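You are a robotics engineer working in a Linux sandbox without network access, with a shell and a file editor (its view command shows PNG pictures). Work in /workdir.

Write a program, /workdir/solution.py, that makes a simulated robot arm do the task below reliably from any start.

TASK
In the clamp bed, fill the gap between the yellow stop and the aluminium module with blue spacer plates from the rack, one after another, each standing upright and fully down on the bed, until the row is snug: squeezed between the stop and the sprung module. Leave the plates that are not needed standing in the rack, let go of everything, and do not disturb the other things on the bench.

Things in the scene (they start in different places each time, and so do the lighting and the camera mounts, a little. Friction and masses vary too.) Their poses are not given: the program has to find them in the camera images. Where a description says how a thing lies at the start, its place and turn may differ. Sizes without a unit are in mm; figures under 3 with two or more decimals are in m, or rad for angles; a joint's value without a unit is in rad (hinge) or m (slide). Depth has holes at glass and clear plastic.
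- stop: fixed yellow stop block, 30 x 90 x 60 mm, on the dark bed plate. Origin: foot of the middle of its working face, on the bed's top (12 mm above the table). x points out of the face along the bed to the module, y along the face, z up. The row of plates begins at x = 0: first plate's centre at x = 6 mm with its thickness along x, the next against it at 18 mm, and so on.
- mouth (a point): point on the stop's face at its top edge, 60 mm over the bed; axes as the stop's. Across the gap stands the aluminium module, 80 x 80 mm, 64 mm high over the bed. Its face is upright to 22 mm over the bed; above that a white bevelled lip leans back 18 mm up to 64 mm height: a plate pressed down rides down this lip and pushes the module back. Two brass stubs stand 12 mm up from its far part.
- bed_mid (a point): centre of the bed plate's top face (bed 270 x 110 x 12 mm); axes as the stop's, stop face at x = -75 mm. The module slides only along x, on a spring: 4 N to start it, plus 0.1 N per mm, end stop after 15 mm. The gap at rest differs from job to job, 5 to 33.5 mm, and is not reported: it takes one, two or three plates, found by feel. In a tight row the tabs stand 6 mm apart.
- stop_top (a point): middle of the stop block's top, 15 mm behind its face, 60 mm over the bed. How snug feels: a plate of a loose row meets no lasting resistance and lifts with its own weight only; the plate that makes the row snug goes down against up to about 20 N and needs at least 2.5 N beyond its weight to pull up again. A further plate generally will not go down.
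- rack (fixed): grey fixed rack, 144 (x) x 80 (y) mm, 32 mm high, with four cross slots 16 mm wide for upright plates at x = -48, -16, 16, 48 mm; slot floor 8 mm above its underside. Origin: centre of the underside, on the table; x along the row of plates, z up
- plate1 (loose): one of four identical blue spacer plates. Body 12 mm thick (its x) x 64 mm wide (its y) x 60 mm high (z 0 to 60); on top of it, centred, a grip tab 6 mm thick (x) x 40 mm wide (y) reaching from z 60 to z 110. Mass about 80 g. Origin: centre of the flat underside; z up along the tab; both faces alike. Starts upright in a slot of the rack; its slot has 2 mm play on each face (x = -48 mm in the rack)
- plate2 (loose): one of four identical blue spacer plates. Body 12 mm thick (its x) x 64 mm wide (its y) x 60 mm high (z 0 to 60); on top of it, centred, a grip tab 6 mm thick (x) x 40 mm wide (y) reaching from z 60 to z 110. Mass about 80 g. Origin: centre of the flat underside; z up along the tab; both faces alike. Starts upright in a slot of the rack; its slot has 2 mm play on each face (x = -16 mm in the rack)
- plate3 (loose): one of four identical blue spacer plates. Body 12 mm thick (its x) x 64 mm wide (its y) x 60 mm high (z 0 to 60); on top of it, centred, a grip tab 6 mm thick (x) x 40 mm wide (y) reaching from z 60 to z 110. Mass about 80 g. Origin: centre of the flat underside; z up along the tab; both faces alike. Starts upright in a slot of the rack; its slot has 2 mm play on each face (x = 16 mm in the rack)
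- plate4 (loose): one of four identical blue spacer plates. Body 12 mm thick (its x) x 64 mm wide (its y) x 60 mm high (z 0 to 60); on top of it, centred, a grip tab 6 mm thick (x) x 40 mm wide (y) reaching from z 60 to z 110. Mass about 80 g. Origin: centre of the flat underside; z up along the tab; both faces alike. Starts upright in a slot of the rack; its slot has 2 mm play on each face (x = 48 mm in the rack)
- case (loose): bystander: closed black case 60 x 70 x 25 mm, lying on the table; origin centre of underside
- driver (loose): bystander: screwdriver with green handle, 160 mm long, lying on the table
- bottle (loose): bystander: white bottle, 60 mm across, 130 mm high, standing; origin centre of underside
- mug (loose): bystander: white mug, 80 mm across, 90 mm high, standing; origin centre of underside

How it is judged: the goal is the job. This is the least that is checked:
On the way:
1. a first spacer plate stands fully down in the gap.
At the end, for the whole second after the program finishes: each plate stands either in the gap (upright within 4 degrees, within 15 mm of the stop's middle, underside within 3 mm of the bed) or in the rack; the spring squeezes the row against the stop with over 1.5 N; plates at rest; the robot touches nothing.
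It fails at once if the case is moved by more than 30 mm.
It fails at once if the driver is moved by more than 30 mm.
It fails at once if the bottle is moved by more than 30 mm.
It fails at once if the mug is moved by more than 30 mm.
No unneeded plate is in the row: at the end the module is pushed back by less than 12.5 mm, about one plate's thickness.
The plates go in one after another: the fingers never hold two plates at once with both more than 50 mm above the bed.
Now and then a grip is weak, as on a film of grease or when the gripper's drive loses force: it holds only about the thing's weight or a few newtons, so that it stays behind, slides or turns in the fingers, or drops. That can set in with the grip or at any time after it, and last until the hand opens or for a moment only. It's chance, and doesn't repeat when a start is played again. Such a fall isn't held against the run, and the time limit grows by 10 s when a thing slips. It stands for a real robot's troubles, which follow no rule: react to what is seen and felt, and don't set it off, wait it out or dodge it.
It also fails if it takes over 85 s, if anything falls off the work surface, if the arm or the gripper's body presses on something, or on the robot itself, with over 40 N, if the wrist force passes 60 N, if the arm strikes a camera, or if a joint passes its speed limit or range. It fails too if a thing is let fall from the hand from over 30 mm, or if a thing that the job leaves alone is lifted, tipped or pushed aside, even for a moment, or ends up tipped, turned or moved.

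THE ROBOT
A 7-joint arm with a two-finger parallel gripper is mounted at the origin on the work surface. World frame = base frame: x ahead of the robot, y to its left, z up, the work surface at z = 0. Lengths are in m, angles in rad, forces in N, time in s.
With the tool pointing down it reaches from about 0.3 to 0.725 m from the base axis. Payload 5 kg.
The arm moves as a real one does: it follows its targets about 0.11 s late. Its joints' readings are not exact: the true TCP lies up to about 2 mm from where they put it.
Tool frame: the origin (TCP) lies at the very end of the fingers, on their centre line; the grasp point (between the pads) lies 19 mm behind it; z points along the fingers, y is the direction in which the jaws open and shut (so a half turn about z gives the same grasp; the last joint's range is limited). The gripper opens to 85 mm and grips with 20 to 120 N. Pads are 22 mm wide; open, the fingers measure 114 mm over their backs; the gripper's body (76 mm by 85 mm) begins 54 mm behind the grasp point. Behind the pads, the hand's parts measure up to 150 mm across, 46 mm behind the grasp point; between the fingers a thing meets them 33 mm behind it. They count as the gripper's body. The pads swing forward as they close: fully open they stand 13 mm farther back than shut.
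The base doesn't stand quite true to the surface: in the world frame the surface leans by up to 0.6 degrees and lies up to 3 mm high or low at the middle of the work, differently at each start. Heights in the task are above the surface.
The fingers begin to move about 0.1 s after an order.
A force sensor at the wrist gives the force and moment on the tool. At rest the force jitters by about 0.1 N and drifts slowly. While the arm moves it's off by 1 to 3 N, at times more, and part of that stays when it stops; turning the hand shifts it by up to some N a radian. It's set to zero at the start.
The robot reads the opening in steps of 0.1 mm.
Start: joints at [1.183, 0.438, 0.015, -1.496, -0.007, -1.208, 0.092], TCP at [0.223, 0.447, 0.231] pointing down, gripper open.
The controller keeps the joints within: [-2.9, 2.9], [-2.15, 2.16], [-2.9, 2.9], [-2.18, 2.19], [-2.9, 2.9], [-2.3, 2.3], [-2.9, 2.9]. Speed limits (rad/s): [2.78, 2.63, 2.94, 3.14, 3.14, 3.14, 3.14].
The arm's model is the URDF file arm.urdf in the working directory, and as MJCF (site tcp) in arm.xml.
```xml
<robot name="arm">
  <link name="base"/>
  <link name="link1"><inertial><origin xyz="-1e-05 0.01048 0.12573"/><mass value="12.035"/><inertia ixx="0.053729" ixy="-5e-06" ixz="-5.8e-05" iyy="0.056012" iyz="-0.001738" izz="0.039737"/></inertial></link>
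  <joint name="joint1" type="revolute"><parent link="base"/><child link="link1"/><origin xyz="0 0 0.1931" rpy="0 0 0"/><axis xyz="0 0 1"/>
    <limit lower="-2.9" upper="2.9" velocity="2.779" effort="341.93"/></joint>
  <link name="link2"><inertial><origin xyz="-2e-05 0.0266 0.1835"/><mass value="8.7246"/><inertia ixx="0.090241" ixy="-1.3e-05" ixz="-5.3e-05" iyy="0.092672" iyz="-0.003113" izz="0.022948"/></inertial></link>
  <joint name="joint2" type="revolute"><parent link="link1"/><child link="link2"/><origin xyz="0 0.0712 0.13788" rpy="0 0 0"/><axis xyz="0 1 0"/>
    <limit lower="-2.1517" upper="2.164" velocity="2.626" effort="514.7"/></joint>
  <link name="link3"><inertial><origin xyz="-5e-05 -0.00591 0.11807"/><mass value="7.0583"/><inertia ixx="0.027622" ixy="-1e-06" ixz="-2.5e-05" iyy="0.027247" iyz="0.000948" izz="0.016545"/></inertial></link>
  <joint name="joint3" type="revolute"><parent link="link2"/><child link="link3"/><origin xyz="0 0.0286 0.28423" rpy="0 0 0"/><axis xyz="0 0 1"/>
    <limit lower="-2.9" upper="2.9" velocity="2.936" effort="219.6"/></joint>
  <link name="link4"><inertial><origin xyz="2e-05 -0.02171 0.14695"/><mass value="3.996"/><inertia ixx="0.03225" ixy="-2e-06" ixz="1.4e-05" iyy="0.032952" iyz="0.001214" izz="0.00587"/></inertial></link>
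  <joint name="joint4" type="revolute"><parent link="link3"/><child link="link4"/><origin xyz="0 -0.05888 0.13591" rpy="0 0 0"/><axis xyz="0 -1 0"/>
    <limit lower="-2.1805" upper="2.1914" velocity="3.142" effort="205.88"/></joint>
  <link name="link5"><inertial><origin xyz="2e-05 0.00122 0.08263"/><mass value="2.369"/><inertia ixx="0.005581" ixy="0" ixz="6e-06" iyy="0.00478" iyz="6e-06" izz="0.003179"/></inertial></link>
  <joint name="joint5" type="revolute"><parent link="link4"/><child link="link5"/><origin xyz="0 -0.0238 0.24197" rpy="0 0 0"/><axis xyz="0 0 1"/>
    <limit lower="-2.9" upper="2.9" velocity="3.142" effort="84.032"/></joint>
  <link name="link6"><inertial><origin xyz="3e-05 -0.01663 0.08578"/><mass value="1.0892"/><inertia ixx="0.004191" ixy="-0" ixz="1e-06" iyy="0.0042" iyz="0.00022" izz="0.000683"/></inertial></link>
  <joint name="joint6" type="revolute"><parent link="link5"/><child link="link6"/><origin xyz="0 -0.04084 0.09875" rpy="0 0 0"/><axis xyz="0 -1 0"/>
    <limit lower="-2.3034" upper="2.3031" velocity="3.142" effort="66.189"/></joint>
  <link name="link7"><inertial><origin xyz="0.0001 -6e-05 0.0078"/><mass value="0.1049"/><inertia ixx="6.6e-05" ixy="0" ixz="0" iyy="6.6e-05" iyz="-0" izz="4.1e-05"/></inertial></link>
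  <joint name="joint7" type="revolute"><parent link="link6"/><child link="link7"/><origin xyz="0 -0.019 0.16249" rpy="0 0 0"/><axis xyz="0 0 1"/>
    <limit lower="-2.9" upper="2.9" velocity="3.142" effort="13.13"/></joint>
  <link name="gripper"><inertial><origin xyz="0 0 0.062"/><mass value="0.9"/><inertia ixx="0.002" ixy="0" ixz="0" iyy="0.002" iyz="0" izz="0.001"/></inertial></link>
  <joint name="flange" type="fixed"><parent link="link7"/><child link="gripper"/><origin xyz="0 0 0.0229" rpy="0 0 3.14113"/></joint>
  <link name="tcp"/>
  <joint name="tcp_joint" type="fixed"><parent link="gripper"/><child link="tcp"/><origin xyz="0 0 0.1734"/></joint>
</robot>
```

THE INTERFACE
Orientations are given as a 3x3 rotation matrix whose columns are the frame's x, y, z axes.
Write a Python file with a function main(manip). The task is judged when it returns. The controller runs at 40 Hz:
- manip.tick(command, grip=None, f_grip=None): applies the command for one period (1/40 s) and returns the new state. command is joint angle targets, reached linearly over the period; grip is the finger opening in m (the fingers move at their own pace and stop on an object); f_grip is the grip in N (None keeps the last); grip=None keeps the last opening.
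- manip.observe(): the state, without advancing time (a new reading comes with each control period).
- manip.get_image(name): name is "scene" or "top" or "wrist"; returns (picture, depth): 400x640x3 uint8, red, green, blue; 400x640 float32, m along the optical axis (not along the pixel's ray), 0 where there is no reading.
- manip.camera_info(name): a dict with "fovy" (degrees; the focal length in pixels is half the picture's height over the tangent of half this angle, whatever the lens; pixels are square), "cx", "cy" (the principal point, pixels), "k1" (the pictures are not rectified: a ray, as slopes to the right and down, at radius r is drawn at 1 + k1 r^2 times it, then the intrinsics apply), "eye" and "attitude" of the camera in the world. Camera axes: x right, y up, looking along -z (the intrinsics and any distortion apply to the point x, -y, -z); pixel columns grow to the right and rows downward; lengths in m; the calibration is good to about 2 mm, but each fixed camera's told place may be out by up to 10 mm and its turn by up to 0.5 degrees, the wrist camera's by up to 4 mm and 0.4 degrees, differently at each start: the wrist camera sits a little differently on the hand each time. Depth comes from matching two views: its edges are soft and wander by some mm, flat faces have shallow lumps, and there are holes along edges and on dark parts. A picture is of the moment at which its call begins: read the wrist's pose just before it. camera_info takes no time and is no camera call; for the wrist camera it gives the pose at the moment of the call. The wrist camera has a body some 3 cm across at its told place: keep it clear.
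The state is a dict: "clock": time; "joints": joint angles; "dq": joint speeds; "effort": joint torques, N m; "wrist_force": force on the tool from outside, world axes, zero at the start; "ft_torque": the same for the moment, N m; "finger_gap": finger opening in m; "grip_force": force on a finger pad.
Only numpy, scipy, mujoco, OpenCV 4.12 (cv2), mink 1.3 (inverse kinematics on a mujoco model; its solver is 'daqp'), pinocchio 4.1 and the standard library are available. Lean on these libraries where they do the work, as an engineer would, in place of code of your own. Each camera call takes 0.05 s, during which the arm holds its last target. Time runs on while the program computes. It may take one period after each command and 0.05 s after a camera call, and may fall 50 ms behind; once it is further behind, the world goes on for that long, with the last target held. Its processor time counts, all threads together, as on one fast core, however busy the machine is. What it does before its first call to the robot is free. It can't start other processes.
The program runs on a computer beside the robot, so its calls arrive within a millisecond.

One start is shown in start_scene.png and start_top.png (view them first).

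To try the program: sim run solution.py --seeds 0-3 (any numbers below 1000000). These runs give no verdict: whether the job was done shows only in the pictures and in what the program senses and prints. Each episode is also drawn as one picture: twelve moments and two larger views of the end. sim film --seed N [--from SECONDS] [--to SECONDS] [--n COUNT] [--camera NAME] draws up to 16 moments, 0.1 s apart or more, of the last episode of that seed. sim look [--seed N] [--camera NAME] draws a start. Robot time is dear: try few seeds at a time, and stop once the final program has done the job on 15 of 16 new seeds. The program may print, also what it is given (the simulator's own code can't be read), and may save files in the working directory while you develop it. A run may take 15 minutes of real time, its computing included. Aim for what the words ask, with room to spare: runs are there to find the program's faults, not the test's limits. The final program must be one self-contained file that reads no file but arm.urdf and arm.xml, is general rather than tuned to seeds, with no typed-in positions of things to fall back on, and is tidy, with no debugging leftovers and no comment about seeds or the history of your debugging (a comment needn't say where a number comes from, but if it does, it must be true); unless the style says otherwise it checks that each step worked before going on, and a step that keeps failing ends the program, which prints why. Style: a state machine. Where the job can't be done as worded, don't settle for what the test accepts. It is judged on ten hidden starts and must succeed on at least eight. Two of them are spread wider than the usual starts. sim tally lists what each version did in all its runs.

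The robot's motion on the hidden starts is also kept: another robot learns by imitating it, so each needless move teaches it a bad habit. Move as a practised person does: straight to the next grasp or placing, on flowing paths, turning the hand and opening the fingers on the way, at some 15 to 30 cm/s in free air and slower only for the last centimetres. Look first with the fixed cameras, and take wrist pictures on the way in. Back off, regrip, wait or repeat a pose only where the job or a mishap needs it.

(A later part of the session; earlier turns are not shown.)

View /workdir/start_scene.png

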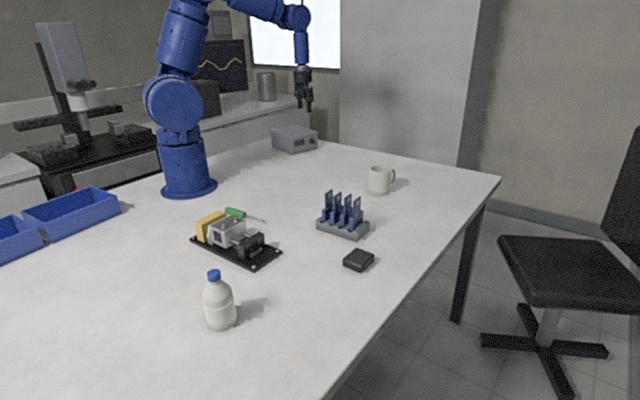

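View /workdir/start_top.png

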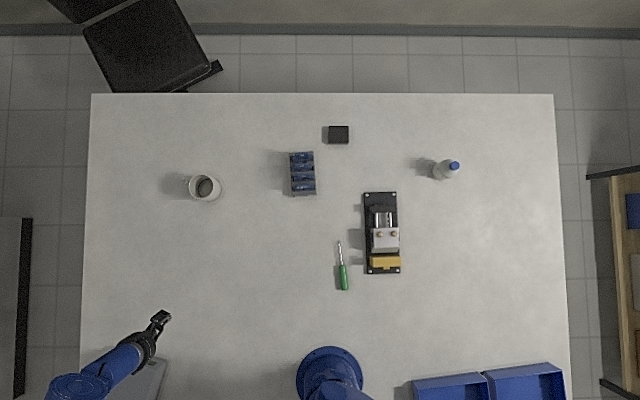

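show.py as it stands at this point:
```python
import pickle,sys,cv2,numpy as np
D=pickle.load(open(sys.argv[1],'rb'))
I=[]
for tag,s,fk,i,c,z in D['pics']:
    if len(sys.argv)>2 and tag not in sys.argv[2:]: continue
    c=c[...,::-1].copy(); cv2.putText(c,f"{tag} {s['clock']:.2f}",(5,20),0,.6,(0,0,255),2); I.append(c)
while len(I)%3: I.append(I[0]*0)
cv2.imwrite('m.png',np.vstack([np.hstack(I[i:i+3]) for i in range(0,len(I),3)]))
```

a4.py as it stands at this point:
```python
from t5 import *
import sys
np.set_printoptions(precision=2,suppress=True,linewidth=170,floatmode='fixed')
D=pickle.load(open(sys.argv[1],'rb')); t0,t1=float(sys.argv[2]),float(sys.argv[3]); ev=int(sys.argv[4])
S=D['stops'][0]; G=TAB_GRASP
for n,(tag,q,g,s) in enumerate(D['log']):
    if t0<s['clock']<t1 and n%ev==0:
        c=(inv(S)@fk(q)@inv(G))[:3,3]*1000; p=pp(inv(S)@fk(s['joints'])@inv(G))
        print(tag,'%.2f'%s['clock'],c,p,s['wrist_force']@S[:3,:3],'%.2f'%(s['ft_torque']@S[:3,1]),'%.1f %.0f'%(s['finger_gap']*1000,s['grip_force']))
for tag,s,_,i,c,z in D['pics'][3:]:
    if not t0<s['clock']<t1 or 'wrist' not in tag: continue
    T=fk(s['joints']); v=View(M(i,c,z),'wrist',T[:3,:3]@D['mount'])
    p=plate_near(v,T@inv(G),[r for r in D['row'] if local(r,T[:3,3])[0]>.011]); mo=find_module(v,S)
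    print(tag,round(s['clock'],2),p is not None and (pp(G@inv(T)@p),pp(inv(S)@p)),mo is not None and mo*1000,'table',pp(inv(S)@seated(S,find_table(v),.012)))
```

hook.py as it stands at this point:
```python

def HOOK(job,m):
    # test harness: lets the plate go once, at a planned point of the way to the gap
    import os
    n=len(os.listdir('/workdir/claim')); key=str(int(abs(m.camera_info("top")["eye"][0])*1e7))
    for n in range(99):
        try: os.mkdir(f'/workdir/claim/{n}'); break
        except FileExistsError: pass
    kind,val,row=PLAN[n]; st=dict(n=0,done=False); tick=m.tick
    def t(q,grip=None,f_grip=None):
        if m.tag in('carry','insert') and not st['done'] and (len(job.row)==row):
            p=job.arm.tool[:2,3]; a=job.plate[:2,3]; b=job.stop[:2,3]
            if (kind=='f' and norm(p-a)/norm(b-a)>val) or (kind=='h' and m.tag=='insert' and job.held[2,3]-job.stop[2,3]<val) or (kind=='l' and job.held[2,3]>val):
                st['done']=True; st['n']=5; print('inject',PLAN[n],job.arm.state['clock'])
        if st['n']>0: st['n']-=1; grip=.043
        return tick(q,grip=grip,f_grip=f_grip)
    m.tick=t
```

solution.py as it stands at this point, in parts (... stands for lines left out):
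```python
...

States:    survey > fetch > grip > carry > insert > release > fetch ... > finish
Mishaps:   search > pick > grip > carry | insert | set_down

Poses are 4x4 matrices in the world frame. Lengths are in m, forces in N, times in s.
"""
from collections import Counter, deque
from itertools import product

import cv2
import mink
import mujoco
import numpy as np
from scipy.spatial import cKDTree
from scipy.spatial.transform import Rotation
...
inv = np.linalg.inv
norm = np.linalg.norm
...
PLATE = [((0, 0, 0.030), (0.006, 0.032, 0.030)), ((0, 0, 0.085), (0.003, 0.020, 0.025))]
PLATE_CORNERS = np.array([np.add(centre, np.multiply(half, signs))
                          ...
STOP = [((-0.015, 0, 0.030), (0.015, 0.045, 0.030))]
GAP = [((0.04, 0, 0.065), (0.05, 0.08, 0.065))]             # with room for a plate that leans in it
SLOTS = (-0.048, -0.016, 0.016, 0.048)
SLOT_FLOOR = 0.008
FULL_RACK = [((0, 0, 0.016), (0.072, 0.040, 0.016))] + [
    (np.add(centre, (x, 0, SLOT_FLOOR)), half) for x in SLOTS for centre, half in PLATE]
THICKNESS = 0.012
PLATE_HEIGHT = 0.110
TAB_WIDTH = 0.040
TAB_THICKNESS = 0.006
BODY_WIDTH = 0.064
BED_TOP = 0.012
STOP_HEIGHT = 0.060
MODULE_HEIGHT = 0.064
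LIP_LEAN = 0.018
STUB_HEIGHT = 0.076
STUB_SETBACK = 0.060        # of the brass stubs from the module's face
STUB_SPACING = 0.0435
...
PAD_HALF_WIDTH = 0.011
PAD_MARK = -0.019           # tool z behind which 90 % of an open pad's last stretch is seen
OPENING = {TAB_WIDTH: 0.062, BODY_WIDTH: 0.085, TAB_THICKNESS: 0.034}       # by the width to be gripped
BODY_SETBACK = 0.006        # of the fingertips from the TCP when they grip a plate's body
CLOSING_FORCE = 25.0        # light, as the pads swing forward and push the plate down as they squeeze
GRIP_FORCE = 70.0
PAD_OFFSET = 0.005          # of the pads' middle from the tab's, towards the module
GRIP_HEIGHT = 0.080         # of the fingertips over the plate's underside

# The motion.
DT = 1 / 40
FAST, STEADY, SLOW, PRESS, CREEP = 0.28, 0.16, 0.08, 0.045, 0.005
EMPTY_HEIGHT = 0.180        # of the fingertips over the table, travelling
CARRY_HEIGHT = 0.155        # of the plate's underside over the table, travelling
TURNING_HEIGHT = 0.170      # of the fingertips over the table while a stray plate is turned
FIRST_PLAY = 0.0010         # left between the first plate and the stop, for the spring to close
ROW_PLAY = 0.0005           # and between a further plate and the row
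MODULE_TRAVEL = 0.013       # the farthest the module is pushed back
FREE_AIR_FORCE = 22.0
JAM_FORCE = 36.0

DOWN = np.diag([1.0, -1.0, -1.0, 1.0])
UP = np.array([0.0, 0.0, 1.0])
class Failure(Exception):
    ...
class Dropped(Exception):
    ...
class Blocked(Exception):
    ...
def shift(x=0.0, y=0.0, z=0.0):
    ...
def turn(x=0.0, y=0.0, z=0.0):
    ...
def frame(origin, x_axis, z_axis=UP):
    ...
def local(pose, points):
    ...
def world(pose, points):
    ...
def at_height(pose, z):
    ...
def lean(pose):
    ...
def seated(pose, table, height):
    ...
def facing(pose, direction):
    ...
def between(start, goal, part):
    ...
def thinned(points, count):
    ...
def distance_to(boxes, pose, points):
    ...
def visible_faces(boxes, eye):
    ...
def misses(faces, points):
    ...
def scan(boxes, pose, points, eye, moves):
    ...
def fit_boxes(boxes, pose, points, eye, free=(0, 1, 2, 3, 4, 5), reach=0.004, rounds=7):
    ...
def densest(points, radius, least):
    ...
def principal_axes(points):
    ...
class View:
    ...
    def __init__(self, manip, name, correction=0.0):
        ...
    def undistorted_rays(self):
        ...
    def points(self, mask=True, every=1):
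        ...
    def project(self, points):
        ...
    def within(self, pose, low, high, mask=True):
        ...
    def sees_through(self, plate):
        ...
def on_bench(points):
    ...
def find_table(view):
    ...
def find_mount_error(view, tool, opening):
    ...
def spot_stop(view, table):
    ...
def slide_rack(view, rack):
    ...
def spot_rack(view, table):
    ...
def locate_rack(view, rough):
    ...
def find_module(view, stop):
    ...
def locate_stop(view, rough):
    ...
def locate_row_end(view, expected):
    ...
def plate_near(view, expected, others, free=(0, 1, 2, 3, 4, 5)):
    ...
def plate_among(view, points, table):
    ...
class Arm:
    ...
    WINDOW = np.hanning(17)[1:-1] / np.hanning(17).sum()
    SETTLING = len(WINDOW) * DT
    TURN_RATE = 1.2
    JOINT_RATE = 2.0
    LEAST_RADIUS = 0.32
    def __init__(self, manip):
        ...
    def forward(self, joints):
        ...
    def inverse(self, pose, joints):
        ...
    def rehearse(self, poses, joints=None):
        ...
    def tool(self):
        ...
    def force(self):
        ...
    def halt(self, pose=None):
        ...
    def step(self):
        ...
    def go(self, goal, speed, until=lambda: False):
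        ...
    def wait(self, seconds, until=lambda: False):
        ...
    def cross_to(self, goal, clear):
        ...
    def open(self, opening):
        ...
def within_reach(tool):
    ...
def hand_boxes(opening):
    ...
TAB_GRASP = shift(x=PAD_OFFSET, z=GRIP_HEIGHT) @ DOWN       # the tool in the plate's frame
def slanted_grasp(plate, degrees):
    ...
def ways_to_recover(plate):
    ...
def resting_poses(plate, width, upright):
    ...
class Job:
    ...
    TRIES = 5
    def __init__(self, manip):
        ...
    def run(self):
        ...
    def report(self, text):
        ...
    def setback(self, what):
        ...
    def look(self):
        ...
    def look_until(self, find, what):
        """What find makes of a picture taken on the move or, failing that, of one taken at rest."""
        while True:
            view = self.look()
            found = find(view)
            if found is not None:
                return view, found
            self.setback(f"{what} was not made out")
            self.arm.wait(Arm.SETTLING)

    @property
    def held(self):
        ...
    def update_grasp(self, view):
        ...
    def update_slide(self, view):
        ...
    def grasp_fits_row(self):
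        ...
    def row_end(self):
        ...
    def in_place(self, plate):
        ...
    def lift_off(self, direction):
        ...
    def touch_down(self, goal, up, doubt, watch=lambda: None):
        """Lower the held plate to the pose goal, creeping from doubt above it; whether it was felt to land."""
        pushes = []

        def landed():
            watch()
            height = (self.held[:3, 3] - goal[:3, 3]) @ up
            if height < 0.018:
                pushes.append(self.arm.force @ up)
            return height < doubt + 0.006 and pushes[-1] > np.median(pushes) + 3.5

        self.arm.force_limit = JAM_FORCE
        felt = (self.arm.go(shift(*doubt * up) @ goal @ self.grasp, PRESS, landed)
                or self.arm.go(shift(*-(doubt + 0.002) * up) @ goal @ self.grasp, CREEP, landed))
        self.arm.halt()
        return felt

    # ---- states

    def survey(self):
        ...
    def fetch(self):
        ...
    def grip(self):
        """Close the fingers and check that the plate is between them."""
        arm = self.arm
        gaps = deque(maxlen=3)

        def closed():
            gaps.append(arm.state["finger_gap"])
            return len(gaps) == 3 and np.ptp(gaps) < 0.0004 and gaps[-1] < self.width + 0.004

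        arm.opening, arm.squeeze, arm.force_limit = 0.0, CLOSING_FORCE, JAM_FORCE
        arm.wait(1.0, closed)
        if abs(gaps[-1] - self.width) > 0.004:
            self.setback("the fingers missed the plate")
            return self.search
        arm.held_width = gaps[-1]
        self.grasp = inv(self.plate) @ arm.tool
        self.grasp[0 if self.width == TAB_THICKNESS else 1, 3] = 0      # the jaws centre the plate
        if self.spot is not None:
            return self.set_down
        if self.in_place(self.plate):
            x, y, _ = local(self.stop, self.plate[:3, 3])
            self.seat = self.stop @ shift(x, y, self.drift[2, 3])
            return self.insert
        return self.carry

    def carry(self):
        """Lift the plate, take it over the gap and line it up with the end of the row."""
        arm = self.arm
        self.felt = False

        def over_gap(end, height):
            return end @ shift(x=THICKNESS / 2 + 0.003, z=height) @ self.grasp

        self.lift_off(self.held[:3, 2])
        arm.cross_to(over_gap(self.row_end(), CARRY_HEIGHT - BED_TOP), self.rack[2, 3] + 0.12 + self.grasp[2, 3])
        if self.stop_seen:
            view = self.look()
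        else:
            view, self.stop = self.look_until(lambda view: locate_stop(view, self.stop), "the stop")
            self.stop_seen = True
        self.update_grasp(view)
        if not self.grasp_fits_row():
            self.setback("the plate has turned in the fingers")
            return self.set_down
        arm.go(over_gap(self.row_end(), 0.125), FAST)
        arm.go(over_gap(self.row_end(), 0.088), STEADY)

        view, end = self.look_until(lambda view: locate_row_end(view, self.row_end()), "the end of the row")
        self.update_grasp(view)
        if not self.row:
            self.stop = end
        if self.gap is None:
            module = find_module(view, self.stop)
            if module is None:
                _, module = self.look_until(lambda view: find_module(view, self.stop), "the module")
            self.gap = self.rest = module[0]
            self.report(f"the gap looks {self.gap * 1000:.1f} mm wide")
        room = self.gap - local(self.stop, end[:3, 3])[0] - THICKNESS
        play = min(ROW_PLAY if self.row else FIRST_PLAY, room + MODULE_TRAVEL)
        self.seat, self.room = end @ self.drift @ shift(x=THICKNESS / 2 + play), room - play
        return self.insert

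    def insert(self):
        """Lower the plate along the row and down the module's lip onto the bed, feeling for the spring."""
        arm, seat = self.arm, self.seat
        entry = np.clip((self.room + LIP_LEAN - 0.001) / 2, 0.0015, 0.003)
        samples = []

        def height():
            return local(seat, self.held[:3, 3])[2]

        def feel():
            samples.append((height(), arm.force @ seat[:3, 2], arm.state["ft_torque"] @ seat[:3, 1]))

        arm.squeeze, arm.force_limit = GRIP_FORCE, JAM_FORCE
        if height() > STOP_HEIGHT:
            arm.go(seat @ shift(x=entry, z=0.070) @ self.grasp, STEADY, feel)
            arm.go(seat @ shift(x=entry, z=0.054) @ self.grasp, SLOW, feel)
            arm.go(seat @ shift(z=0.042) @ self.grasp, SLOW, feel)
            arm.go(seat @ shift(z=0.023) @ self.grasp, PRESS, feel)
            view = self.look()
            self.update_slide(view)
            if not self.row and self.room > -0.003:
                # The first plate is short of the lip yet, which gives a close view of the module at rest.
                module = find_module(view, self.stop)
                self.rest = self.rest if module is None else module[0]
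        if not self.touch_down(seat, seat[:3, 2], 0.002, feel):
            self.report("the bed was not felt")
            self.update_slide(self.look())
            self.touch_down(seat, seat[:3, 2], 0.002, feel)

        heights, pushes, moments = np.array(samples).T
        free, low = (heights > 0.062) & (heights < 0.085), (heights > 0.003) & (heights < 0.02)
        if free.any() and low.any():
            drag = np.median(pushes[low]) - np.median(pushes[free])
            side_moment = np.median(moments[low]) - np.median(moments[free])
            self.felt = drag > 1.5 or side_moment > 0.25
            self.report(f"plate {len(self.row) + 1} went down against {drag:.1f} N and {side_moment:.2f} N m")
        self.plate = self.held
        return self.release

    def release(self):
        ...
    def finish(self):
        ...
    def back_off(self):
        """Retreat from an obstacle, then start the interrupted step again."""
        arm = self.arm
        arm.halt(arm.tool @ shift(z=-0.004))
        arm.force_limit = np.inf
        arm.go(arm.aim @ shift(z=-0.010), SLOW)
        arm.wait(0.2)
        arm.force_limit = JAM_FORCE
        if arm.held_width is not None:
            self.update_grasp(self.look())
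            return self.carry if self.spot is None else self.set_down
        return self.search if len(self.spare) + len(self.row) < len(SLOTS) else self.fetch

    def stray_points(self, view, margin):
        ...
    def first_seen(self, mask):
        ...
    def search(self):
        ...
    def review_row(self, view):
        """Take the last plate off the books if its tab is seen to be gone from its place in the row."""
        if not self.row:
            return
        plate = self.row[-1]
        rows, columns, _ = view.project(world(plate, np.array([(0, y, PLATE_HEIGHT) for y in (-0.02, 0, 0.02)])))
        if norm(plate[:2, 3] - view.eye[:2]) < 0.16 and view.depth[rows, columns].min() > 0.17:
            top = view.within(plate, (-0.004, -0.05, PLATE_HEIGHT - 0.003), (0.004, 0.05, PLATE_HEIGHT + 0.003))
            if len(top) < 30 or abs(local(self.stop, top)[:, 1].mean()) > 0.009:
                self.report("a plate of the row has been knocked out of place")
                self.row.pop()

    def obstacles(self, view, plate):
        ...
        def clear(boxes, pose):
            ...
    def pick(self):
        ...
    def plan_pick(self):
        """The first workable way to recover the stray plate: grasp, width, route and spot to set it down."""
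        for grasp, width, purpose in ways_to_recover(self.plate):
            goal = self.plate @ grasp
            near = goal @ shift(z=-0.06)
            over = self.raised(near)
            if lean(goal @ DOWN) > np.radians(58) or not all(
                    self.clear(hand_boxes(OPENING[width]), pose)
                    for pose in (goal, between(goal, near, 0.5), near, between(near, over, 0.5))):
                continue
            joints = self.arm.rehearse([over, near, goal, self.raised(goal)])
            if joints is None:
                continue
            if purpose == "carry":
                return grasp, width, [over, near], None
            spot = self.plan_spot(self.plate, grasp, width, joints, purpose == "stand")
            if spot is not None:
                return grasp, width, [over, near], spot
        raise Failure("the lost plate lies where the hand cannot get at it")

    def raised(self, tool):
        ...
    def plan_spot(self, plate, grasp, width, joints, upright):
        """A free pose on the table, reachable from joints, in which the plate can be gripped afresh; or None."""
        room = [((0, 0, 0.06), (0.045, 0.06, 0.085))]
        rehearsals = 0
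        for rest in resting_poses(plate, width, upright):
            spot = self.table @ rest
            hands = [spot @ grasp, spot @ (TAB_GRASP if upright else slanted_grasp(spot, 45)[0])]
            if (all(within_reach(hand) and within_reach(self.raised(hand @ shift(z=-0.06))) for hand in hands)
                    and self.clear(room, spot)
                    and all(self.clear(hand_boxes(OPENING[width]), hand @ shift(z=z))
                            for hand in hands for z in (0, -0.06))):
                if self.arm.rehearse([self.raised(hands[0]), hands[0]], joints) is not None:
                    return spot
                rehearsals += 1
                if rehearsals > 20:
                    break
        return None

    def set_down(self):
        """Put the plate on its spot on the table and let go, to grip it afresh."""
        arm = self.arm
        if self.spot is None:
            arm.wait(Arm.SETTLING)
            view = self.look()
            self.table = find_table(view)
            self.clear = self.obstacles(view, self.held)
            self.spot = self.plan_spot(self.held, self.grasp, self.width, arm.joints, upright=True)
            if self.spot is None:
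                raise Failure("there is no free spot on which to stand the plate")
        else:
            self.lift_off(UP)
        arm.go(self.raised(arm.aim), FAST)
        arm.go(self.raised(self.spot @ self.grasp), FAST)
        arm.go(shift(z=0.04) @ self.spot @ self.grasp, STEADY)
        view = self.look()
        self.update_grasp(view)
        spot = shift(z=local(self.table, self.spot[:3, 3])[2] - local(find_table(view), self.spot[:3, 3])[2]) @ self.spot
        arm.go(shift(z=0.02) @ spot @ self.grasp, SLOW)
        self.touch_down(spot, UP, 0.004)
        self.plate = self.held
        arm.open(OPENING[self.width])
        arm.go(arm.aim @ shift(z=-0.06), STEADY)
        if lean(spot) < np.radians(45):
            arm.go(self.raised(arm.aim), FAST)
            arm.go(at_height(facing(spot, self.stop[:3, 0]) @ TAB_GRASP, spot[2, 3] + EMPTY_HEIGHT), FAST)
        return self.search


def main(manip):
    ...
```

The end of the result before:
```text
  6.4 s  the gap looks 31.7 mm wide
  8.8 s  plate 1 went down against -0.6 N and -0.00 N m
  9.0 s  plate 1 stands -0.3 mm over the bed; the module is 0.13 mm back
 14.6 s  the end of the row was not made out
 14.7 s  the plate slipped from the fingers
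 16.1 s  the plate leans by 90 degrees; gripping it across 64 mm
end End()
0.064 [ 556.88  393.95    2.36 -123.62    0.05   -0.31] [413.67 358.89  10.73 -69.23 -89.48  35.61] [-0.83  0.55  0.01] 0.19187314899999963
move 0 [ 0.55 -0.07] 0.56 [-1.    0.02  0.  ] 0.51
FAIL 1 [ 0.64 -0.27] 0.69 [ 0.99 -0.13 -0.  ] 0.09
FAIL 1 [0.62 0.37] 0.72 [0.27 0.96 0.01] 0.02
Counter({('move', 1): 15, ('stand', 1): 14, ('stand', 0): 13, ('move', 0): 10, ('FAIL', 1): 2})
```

```bash
cd /workdir; python - <<'E'
s=open('solution.py').read()
s=s.replace('''        arm = self.arm
        if self.spot is None:
            arm.wait''','''        arm = self.arm
        self.setback("the plate needs a new grip")
        if self.spot is None:
            arm.wait''').replace('''            self.setback("the plate has turned in the fingers")
''','''            self.report("the plate has turned in the fingers")
''')
open('solution.py','w').write(s)
E
. ./inj.sh; inj "[('f',.78,1)]*9" 0,2; inj "[('l',.05,0)]*9" 4,3
```

```text
seed 0: ran (58.85 s, 0.15 s of it while the program computed)
  peaks (forces smoothed over 0.04 s; joint_speed as a share of its limit): {'wrist_N': 33.42, 'joint_speed': 0.5}
  printed:
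      6.5 s  the gap looks 31.8 mm wide
      8.8 s  plate 1 went down against -0.4 N and -0.01 N m
      9.0 s  plate 1 stands -0.1 mm over the bed; the module is 0.03 mm back
    inject ('f', 0.78, 1) 14.225
     14.6 s  the end of the row was not made out
     14.7 s  the plate slipped from the fingers
     16.1 s  the plate leans by 90 degrees; gripping it across 6 mm
     19.0 s  the plate needs a new grip
     24.5 s  a plate of the row has been knocked out of place
     24.5 s  the plate leans by 90 degrees; gripping it across 6 mm
     27.0 s  the plate needs a new grip
     35.3 s  the plate leans by 0 degrees; gripping it across 40 mm
     37.5 s  plate 1 stands -0.3 mm over the bed; the module is -0.12 mm back
     39.3 s  the plate leans by 1 degrees; gripping it across 40 mm
     42.3 s  the plate slipped from the fingers
     42.8 s  the plate leans by 1 degrees; gripping it across 40 mm
     48.3 s  plate 2 went down against 0.1 N and -0.01 N m
     48.5 s  plate 2 stands -0.3 mm over the bed; the module is 0.25 mm back
     56.3 s  plate 3 went down against 3.1 N and 0.64 N m
     56.5 s  plate 3 stands -0.2 mm over the bed; the module is 4.40 mm back
     57.5 s  done: the row of 3 is snug
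    stalls [('pick', 16.0, 0.15)]
    {'fetch': 4.9, 'grip': 13.2, 'carry': 10.2, 'insert': 32.7, 'release': 33.8, 'search': 4.9, 'pick': 4.3, 'set_down': 14.8, 'finish': 3.4}
    data/r_5019094.pk
seed 2: ran (42.03 s, 0.18 s of it while the program computed)
  peaks (forces smoothed over 0.04 s; joint_speed as a share of its limit): {'wrist_N': 30.84, 'joint_speed': 0.63}
  printed:
      6.6 s  the gap looks 24.2 mm wide
      8.8 s  plate 1 went down against 0.3 N and 0.00 N m
      9.0 s  plate 1 stands -0.3 mm over the bed; the module is 0.12 mm back
    inject ('f', 0.78, 1) 14.3
     14.6 s  the end of the row was not made out
     14.7 s  the plate slipped from the fingers
     15.2 s  the plate leans by 90 degrees; gripping it across 6 mm
     18.7 s  the plate needs a new grip
     25.6 s  the plate leans by 1 degrees; gripping it across 40 mm
     31.3 s  plate 2 went down against 2.8 N and 0.16 N m
     31.5 s  plate 2 stands -0.2 mm over the bed; the module is 0.21 mm back
     39.5 s  plate 3 went down against 4.3 N and -0.36 N m
     39.7 s  plate 3 stands -0.0 mm over the bed; the module is 11.96 mm back
     40.7 s  done: the row of 3 is snug
    stalls [('pick', 15.2, 0.18)]
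    {'fetch': 4.4, 'grip': 8.1, 'carry': 19.4, 'insert': 11.3, 'release': 34.5, 'search': 3.0, 'pick': 4.3, 'set_down': 14.2, 'finish': 2.6}
    data/r_4920085.pk
seed 0 drawn, picture: /workdir/pics/film_27_0.png
seed 2 drawn, picture: /workdir/pics/film_27_2.png
2 run
seed 4: ran (33.62 s, 0.12 s of it while the program computed)
  peaks (forces smoothed over 0.04 s; joint_speed as a share of its limit): {'wrist_N': 25.15, 'joint_speed': 0.63}
  printed:
    inject ('l', 0.05, 0) 4.4
      4.8 s  the plate slipped from the fingers
      6.2 s  the plate leans by 90 degrees; gripping it across 6 mm
      9.6 s  the plate needs a new grip
     16.0 s  the plate leans by 1 degrees; gripping it across 40 mm
     20.7 s  the gap looks 21.1 mm wide
     22.8 s  plate 1 went down against 0.7 N and -0.16 N m
     23.0 s  plate 1 stands 0.4 mm over the bed; the module is 0.26 mm back
     31.1 s  plate 2 went down against 2.6 N and 0.58 N m
     31.3 s  plate 2 stands 0.5 mm over the bed; the module is 3.47 mm back
     32.3 s  done: the row of 2 is snug
    stalls [('pick', 6.2, 0.14)]
    {'fetch': 4.7, 'grip': 10.6, 'carry': 9.6, 'search': 4.8, 'pick': 4.1, 'set_down': 17.5, 'insert': 11.9, 'release': 27.2, 'finish': 2.5}
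    data/r_4883543.pk
seed 3: ran (32.82 s, 0.19 s of it while the program computed)
  peaks (forces smoothed over 0.04 s; joint_speed as a share of its limit): {'wrist_N': 27.71, 'joint_speed': 0.45}
  printed:
    inject ('l', 0.05, 0) 3.325
      3.7 s  the plate slipped from the fingers
      5.1 s  the plate leans by 90 degrees; gripping it across 6 mm
      8.6 s  the plate needs a new grip
     13.9 s  the plate leans by 90 degrees; gripping it across 6 mm
     16.4 s  the plate needs a new grip
     23.3 s  the plate leans by 0 degrees; gripping it across 40 mm
     28.2 s  the gap looks 8.5 mm wide
     30.4 s  plate 1 went down against 4.3 N and 0.04 N m
     30.6 s  plate 1 stands 0.3 mm over the bed; the module is 4.61 mm back
     31.5 s  done: the row of 1 is snug
    stalls [('pick', 5.1, 0.15), ('pick', 13.9, 0.13), ('pick', 23.3, 0.13)]
    {'fetch': 4.2, 'grip': 9.8, 'carry': 11.7, 'search': 3.9, 'pick': 3.8, 'set_down': 10.4, 'insert': 11.3, 'release': 30.1, 'finish': 2.1}
    data/r_4944903.pk
seed 3 drawn, picture: /workdir/pics/film_29_3.png
seed 4 drawn, picture: /workdir/pics/film_29_4.png
2 run
```

```bash
cd /workdir; python show.py data/r_5019094.pk search:wrist; python a4.py data/r_5019094.pk 35.3 37.6 3 | cut -c1-170
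```

View /workdir/m.png

View /workdir/pics/film_27_0.png

```text
pick 35.35 [ -1.73   2.36 104.61] [  0.79   1.45 105.67  -0.30  -0.64  -0.21] [ 1.59 -0.92  0.63] -0.05 61.9 0
pick 35.42 [ -1.49   2.27 103.25] [ -0.32   1.54 105.34  -0.09  -0.56  -0.30] [ 1.31 -1.49 -0.21] -0.04 61.9 0
pick 35.50 [-0.36  1.85 96.98] [ -1.38   2.46 104.87   0.16  -0.53  -0.34] [ 0.89 -1.18  0.82] -0.02 61.9 0
pick 35.58 [ 1.91  1.01 84.14] [ -2.02   3.71 102.26   0.33  -0.42  -0.30] [ 1.49 -1.76  1.07] 0.04 61.9 0
pick 35.65 [ 4.42  0.08 68.83] [ 1.61  7.43 93.92  0.39 -0.68  0.19] [1.89 0.27 0.95] -0.08 61.9 0
pick 35.77 [ 5.96 -0.49 56.64] [ 1.46  3.73 70.10  0.42 -0.24 -0.16] [ 2.25 -0.02 -1.83] -0.01 61.9 0
pick 35.85 [ 6.44 -0.68 47.79] [ 2.30  2.62 59.90  0.33 -0.10 -0.18] [ 0.05  0.41 -0.55] -0.02 61.9 0
pick 35.92 [ 6.49 -0.75 38.93] [ 4.46  2.33 51.45  0.17 -0.16 -0.03] [ 0.68 -0.55  0.86] -0.05 61.9 0
pick 36.00 [ 6.52 -0.83 28.47] [ 5.91  1.36 43.04  0.03 -0.21  0.01] [ 1.58 -0.73  0.94] -0.04 61.9 0
pick 36.08 [ 6.54 -0.93 18.05] [ 6.71  0.69 33.49 -0.04 -0.24  0.01] [1.13 0.06 1.06] -0.05 61.9 0
pick 36.15 [ 6.56 -1.00 10.04] [ 6.60 -0.04 22.76 -0.05 -0.17 -0.08] [ 0.10 -0.95 -0.01] -0.05 61.9 0
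pick 36.23 [ 6.57 -1.03  4.92] [ 5.91 -1.10 12.64 -0.05 -0.04 -0.24] [ 0.60 -1.27 -1.46] -0.05 61.9 0
pick 36.30 [ 6.57 -1.05  1.78] [ 5.49 -1.93  5.31 -0.06  0.06 -0.37] [ 1.23 -1.09 -0.99] -0.03 61.9 0
pick 36.38 [ 6.58 -1.05 -0.09] [ 5.74 -1.99  1.34 -0.08  0.05 -0.37] [ 0.72 -1.16 -0.46] -0.03 61.9 0
pick 36.45 [ 6.58 -1.06 -0.82] [ 6.30 -1.57 -0.16 -0.09 -0.01 -0.29] [ 0.72 -0.99 -0.43] -0.03 61.9 0
pick 36.52 [ 6.58 -1.06 -0.91] [ 6.74 -1.24 -0.49 -0.11 -0.07 -0.22] [ 1.30 -0.60 -0.13] -0.04 61.9 0
grip 36.60 [ 6.58 -1.06 -0.91] [ 6.91 -1.16 -0.60 -0.11 -0.09 -0.19] [ 0.93 -0.37  0.07] -0.03 61.9 0
grip 36.67 [ 6.58 -1.06 -0.91] [ 6.97 -1.22 -0.66 -0.12 -0.10 -0.19] [ 0.95 -0.55 -0.11] -0.03 59.6 0
grip 36.75 [ 6.58 -1.06 -0.91] [ 6.98 -1.29 -0.69 -0.13 -0.10 -0.19] [ 0.68 -0.66 -0.04] -0.03 48.9 0
grip 36.83 [ 6.58 -1.06 -0.91] [ 7.06 -1.29 -0.63 -0.13 -0.10 -0.19] [2.22 0.08 4.51] -0.07 39.4 26
insert 36.90 [ 6.58 -1.06 -0.91] [ 7.14 -1.30 -0.53 -0.14 -0.11 -0.18] [-0.91 -0.43 27.12] 0.34 38.5 69
insert 36.98 [ 6.62 -1.05 -0.72] [ 7.16 -1.28 -0.54 -0.13 -0.11 -0.18] [ 0.08 -0.57 28.34] 0.27 38.5 69
insert 37.05 [ 6.76 -1.05 -0.18] [ 7.16 -1.28 -0.54 -0.13 -0.11 -0.18] [ 0.14 -0.56 28.08] 0.27 38.5 69
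insert 37.12 [ 6.93 -1.04  0.41] [ 7.39 -1.38 -0.53 -0.16 -0.11 -0.17] [-0.48  3.80 27.61] 0.41 38.5 69
insert 37.20 [ 7.04 -1.04  0.58] [ 7.78 -1.71 -0.52 -0.12 -0.11 -0.17] [-0.70  5.99 28.32] 0.60 38.5 69
insert 37.27 [ 7.06 -1.04  0.30] [ 8.11 -2.03 -0.52 -0.11 -0.11 -0.16] [-1.18  5.80 29.43] 0.71 38.5 69
release 37.35 [ 7.06 -1.04  0.05] [ 8.02 -1.97 -0.53 -0.13 -0.08 -0.13] [-1.36  5.85 32.74] 0.71 38.5 69
release 37.42 [ 7.06 -1.04  0.05] [ 8.23 -1.83 -0.55 -0.12 -0.10 -0.10] [-1.87  2.54 33.69] 0.87 38.5 69
release 37.50 [ 7.06 -1.04  0.05] [ 7.75 -2.42 -1.00 -0.11 -0.05 -0.16] [ 1.28 -1.34 -0.33] -0.02 48.0 0
pick:wrist 35.67 False [31.92  1.03] table [ 0.00 -0.00 -0.66  0.00 -0.04 -0.01]
release:wrist 37.52 (array([ 0.16,  0.97, -0.28,  0.22,  0.04,  0.91]), array([ 7.83, -1.61, -1.34,  0.11, -0.01,  0.73])) [31.95  0.92] table [ 0.00  0.00 -0.98 -0.00 -0
```

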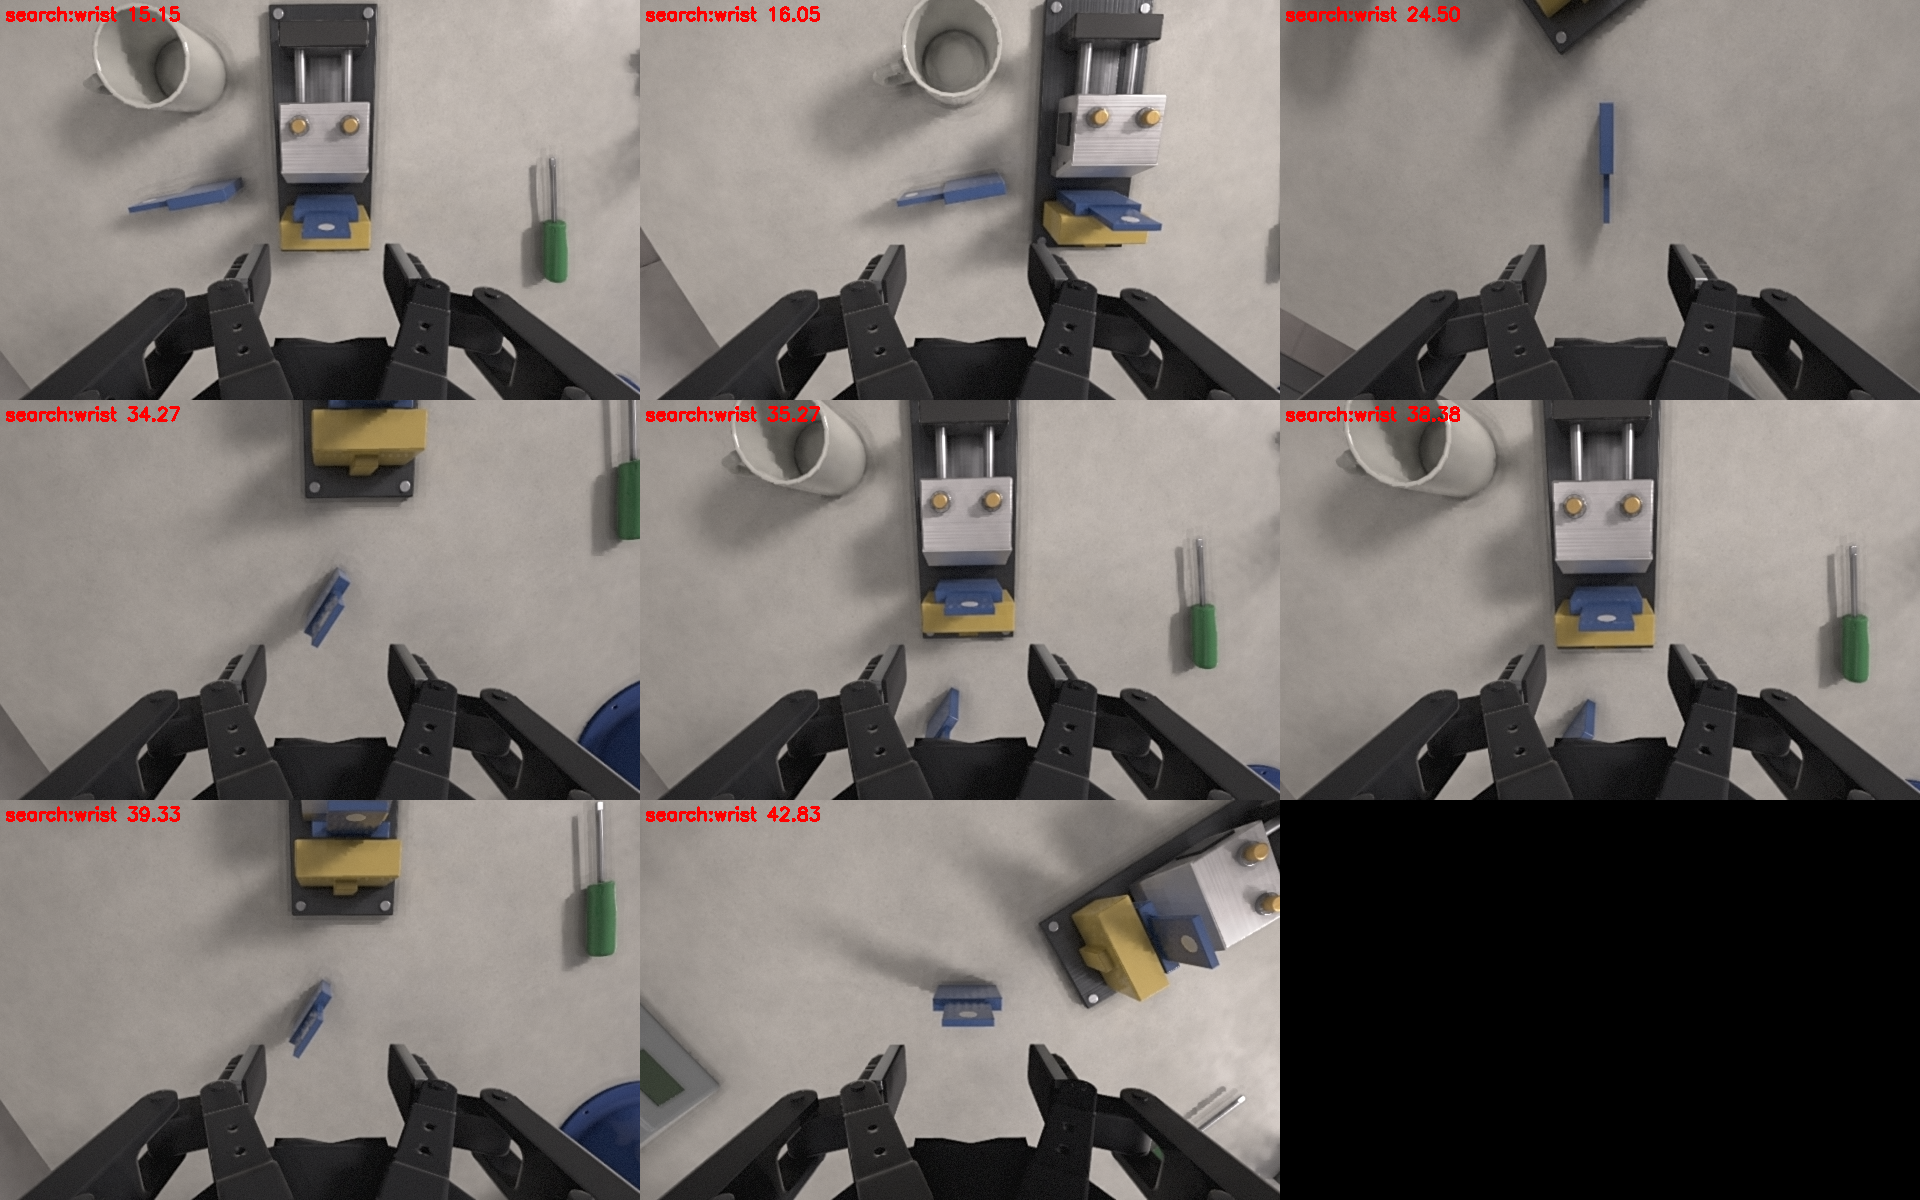

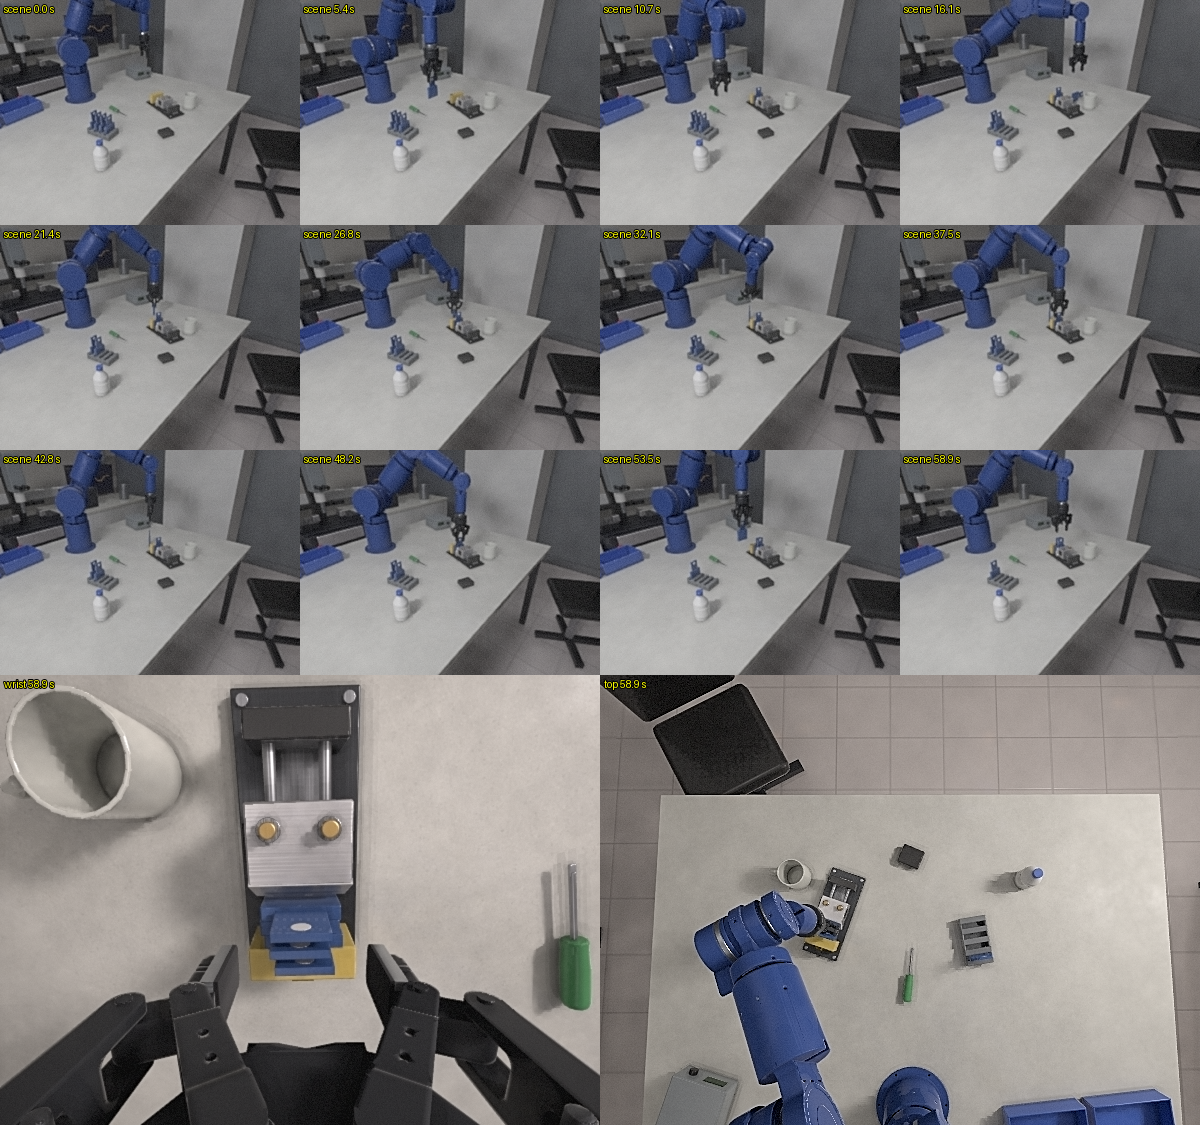

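```bash
cd /workdir; python - <<'E'
s=open('solution.py').read()
def R(a,b,n=1):
    global s
    assert s.count(a)>=1,a
    s=s.replace(a,b)
R('''        if norm(plate[:2, 3] - view.eye[:2]) < 0.16 and view.depth[rows, columns].min() > 0.17:
''','''        in_picture = np.abs(rows - 200).max() < 180 and np.abs(columns - 320).max() < 280
        if in_picture and view.depth[rows, columns].min() > 0.17:
''')
R('''        arm.squeeze, arm.force_limit = GRIP_FORCE, JAM_FORCE
''','''        arm.force_limit = JAM_FORCE
        if height() > 0.002:
            arm.squeeze = GRIP_FORCE
''')
R('TURNING_HEIGHT = 0.170 ','TURNING_HEIGHT = 0.235 ')
R('''            over = self.raised(near)
''','''            over = at_height(near, max(near[2, 3], self.rack[2, 3] + EMPTY_HEIGHT))
''')
R("within_reach(self.raised(hand @ shift(z=-0.06)))","within_reach(hand @ shift(z=-0.06))")
R('''            arm.go(self.raised(arm.aim), FAST)
            arm.go(at_height(facing(spot''','''            arm.go(at_height(arm.aim, spot[2, 3] + EMPTY_HEIGHT), FAST)
            arm.go(at_height(facing(spot''')
R('''        def over_gap(end, height):
            return end @ shift(x=THICKNESS / 2 + 0.003, z=height) @ self.grasp
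''','''        def over_gap(clearance, height):
            return self.row_end() @ shift(x=THICKNESS / 2 + clearance, z=height) @ self.grasp
''')
R('over_gap(self.row_end(), CARRY_HEIGHT - BED_TOP)','over_gap(0.008, CARRY_HEIGHT - BED_TOP)')
R('''        arm.go(over_gap(self.row_end(), 0.125), FAST)
        arm.go(over_gap(self.row_end(), 0.088), STEADY)
''','''        arm.go(over_gap(0.007, 0.125), FAST)
        arm.go(over_gap(0.003, 0.088), STEADY)
''')
R('''or, failing that, of one taken at rest."""
        while True:
''','''or, failing that, at rest and from the sides."""
        start = self.arm.aim
        for aside in cycle((0.0, 0.035, -0.035)):
''')
R('''            self.arm.wait(Arm.SETTLING)

    @property''','''            self.arm.go(start @ shift(y=aside), STEADY)
            self.arm.wait(Arm.SETTLING)

    @property''')
R('import product','import cycle, product')
open('solution.py','w').write(s)
h=open('hook.py').read()
h=h.replace('kind,val,row=PLAN[n]','kind,val,row,N=PLAN[n]').replace("st['n']=5","st['n']=N").replace("if st['n']>0: st['n']-=1; grip=.043","if m.tag=='release': st['n']=0\n        if st['n']>0: st['n']-=1; grip=.0403")
open('hook.py','w').write(h)
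E
cat >> devtail.py <<'E'
    S=job.stop; out=[]; prev=None
    for tag,q,g,s in m.log:
        if tag in('carry','insert'):
            p=local(S,(job.arm.forward(s['joints'])@inv(TAB_GRASP))[:3,3])*1000
            if prev is not None and abs(p[1])<40:
                for h in (110,62,20):
                    if prev[2]>h>=p[2]: out.append((h,float(round(p[0],1)),float(round(p[1],1))))
            prev=p
    print(out)
E
. ./inj.sh; inj "[('h',.034,0,200),('h',.034,0,12)]" 1,3
```

```text
seed 1: ran (12.1 s)
  peaks (forces smoothed over 0.04 s; joint_speed as a share of its limit): {'wrist_N': 20.45, 'joint_speed': 0.23}
  printed:
      5.3 s  the gap looks 6.2 mm wide
    inject ('h', 0.034, 0, 200) 6.3
      6.9 s  plate 1 went down against 1.8 N and -0.01 N m
      7.1 s  the plate is not fully down
      7.1 s  the plate leans by 1 degrees; gripping it across 40 mm
      9.8 s  plate 1 stands 0.2 mm over the bed; the module is 6.99 mm back
     10.8 s  done: the row of 1 is snug
    stalls []
    {'fetch': 3.9, 'grip': 7.4, 'carry': 7.5, 'insert': 9.4, 'release': 23.4, 'pick': 2.2, 'finish': 2.3}
    data/r_4894124.pk
    [(110, 15.2, 1.4), (62, 11.4, -0.7), (20, 7.8, 0.2), (20, 8.8, -1.6)]
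seed 3: ran (11.55 s)
  peaks (forces smoothed over 0.04 s; joint_speed as a share of its limit): {'wrist_N': 27.0, 'joint_speed': 0.23}
  printed:
      5.3 s  the gap looks 8.3 mm wide
    inject ('h', 0.034, 0, 12) 6.325
      8.0 s  the bed was not felt
      9.0 s  plate 1 went down against 2.6 N and 0.57 N m
      9.2 s  plate 1 stands 0.1 mm over the bed; the module is 4.95 mm back
     10.2 s  done: the row of 1 is snug
    stalls []
    {'fetch': 4.2, 'grip': 9.0, 'carry': 11.7, 'insert': 10.4, 'release': 29.1, 'finish': 2.0}
    data/r_4944903.pk
    [(110, 12.2, -1.1), (62, 10.3, -0.5), (20, 7.1, -0.2)]
seed 1 drawn, picture: /workdir/pics/film_31_1.png
seed 3 drawn, picture: /workdir/pics/film_31_3.png
2 run
```

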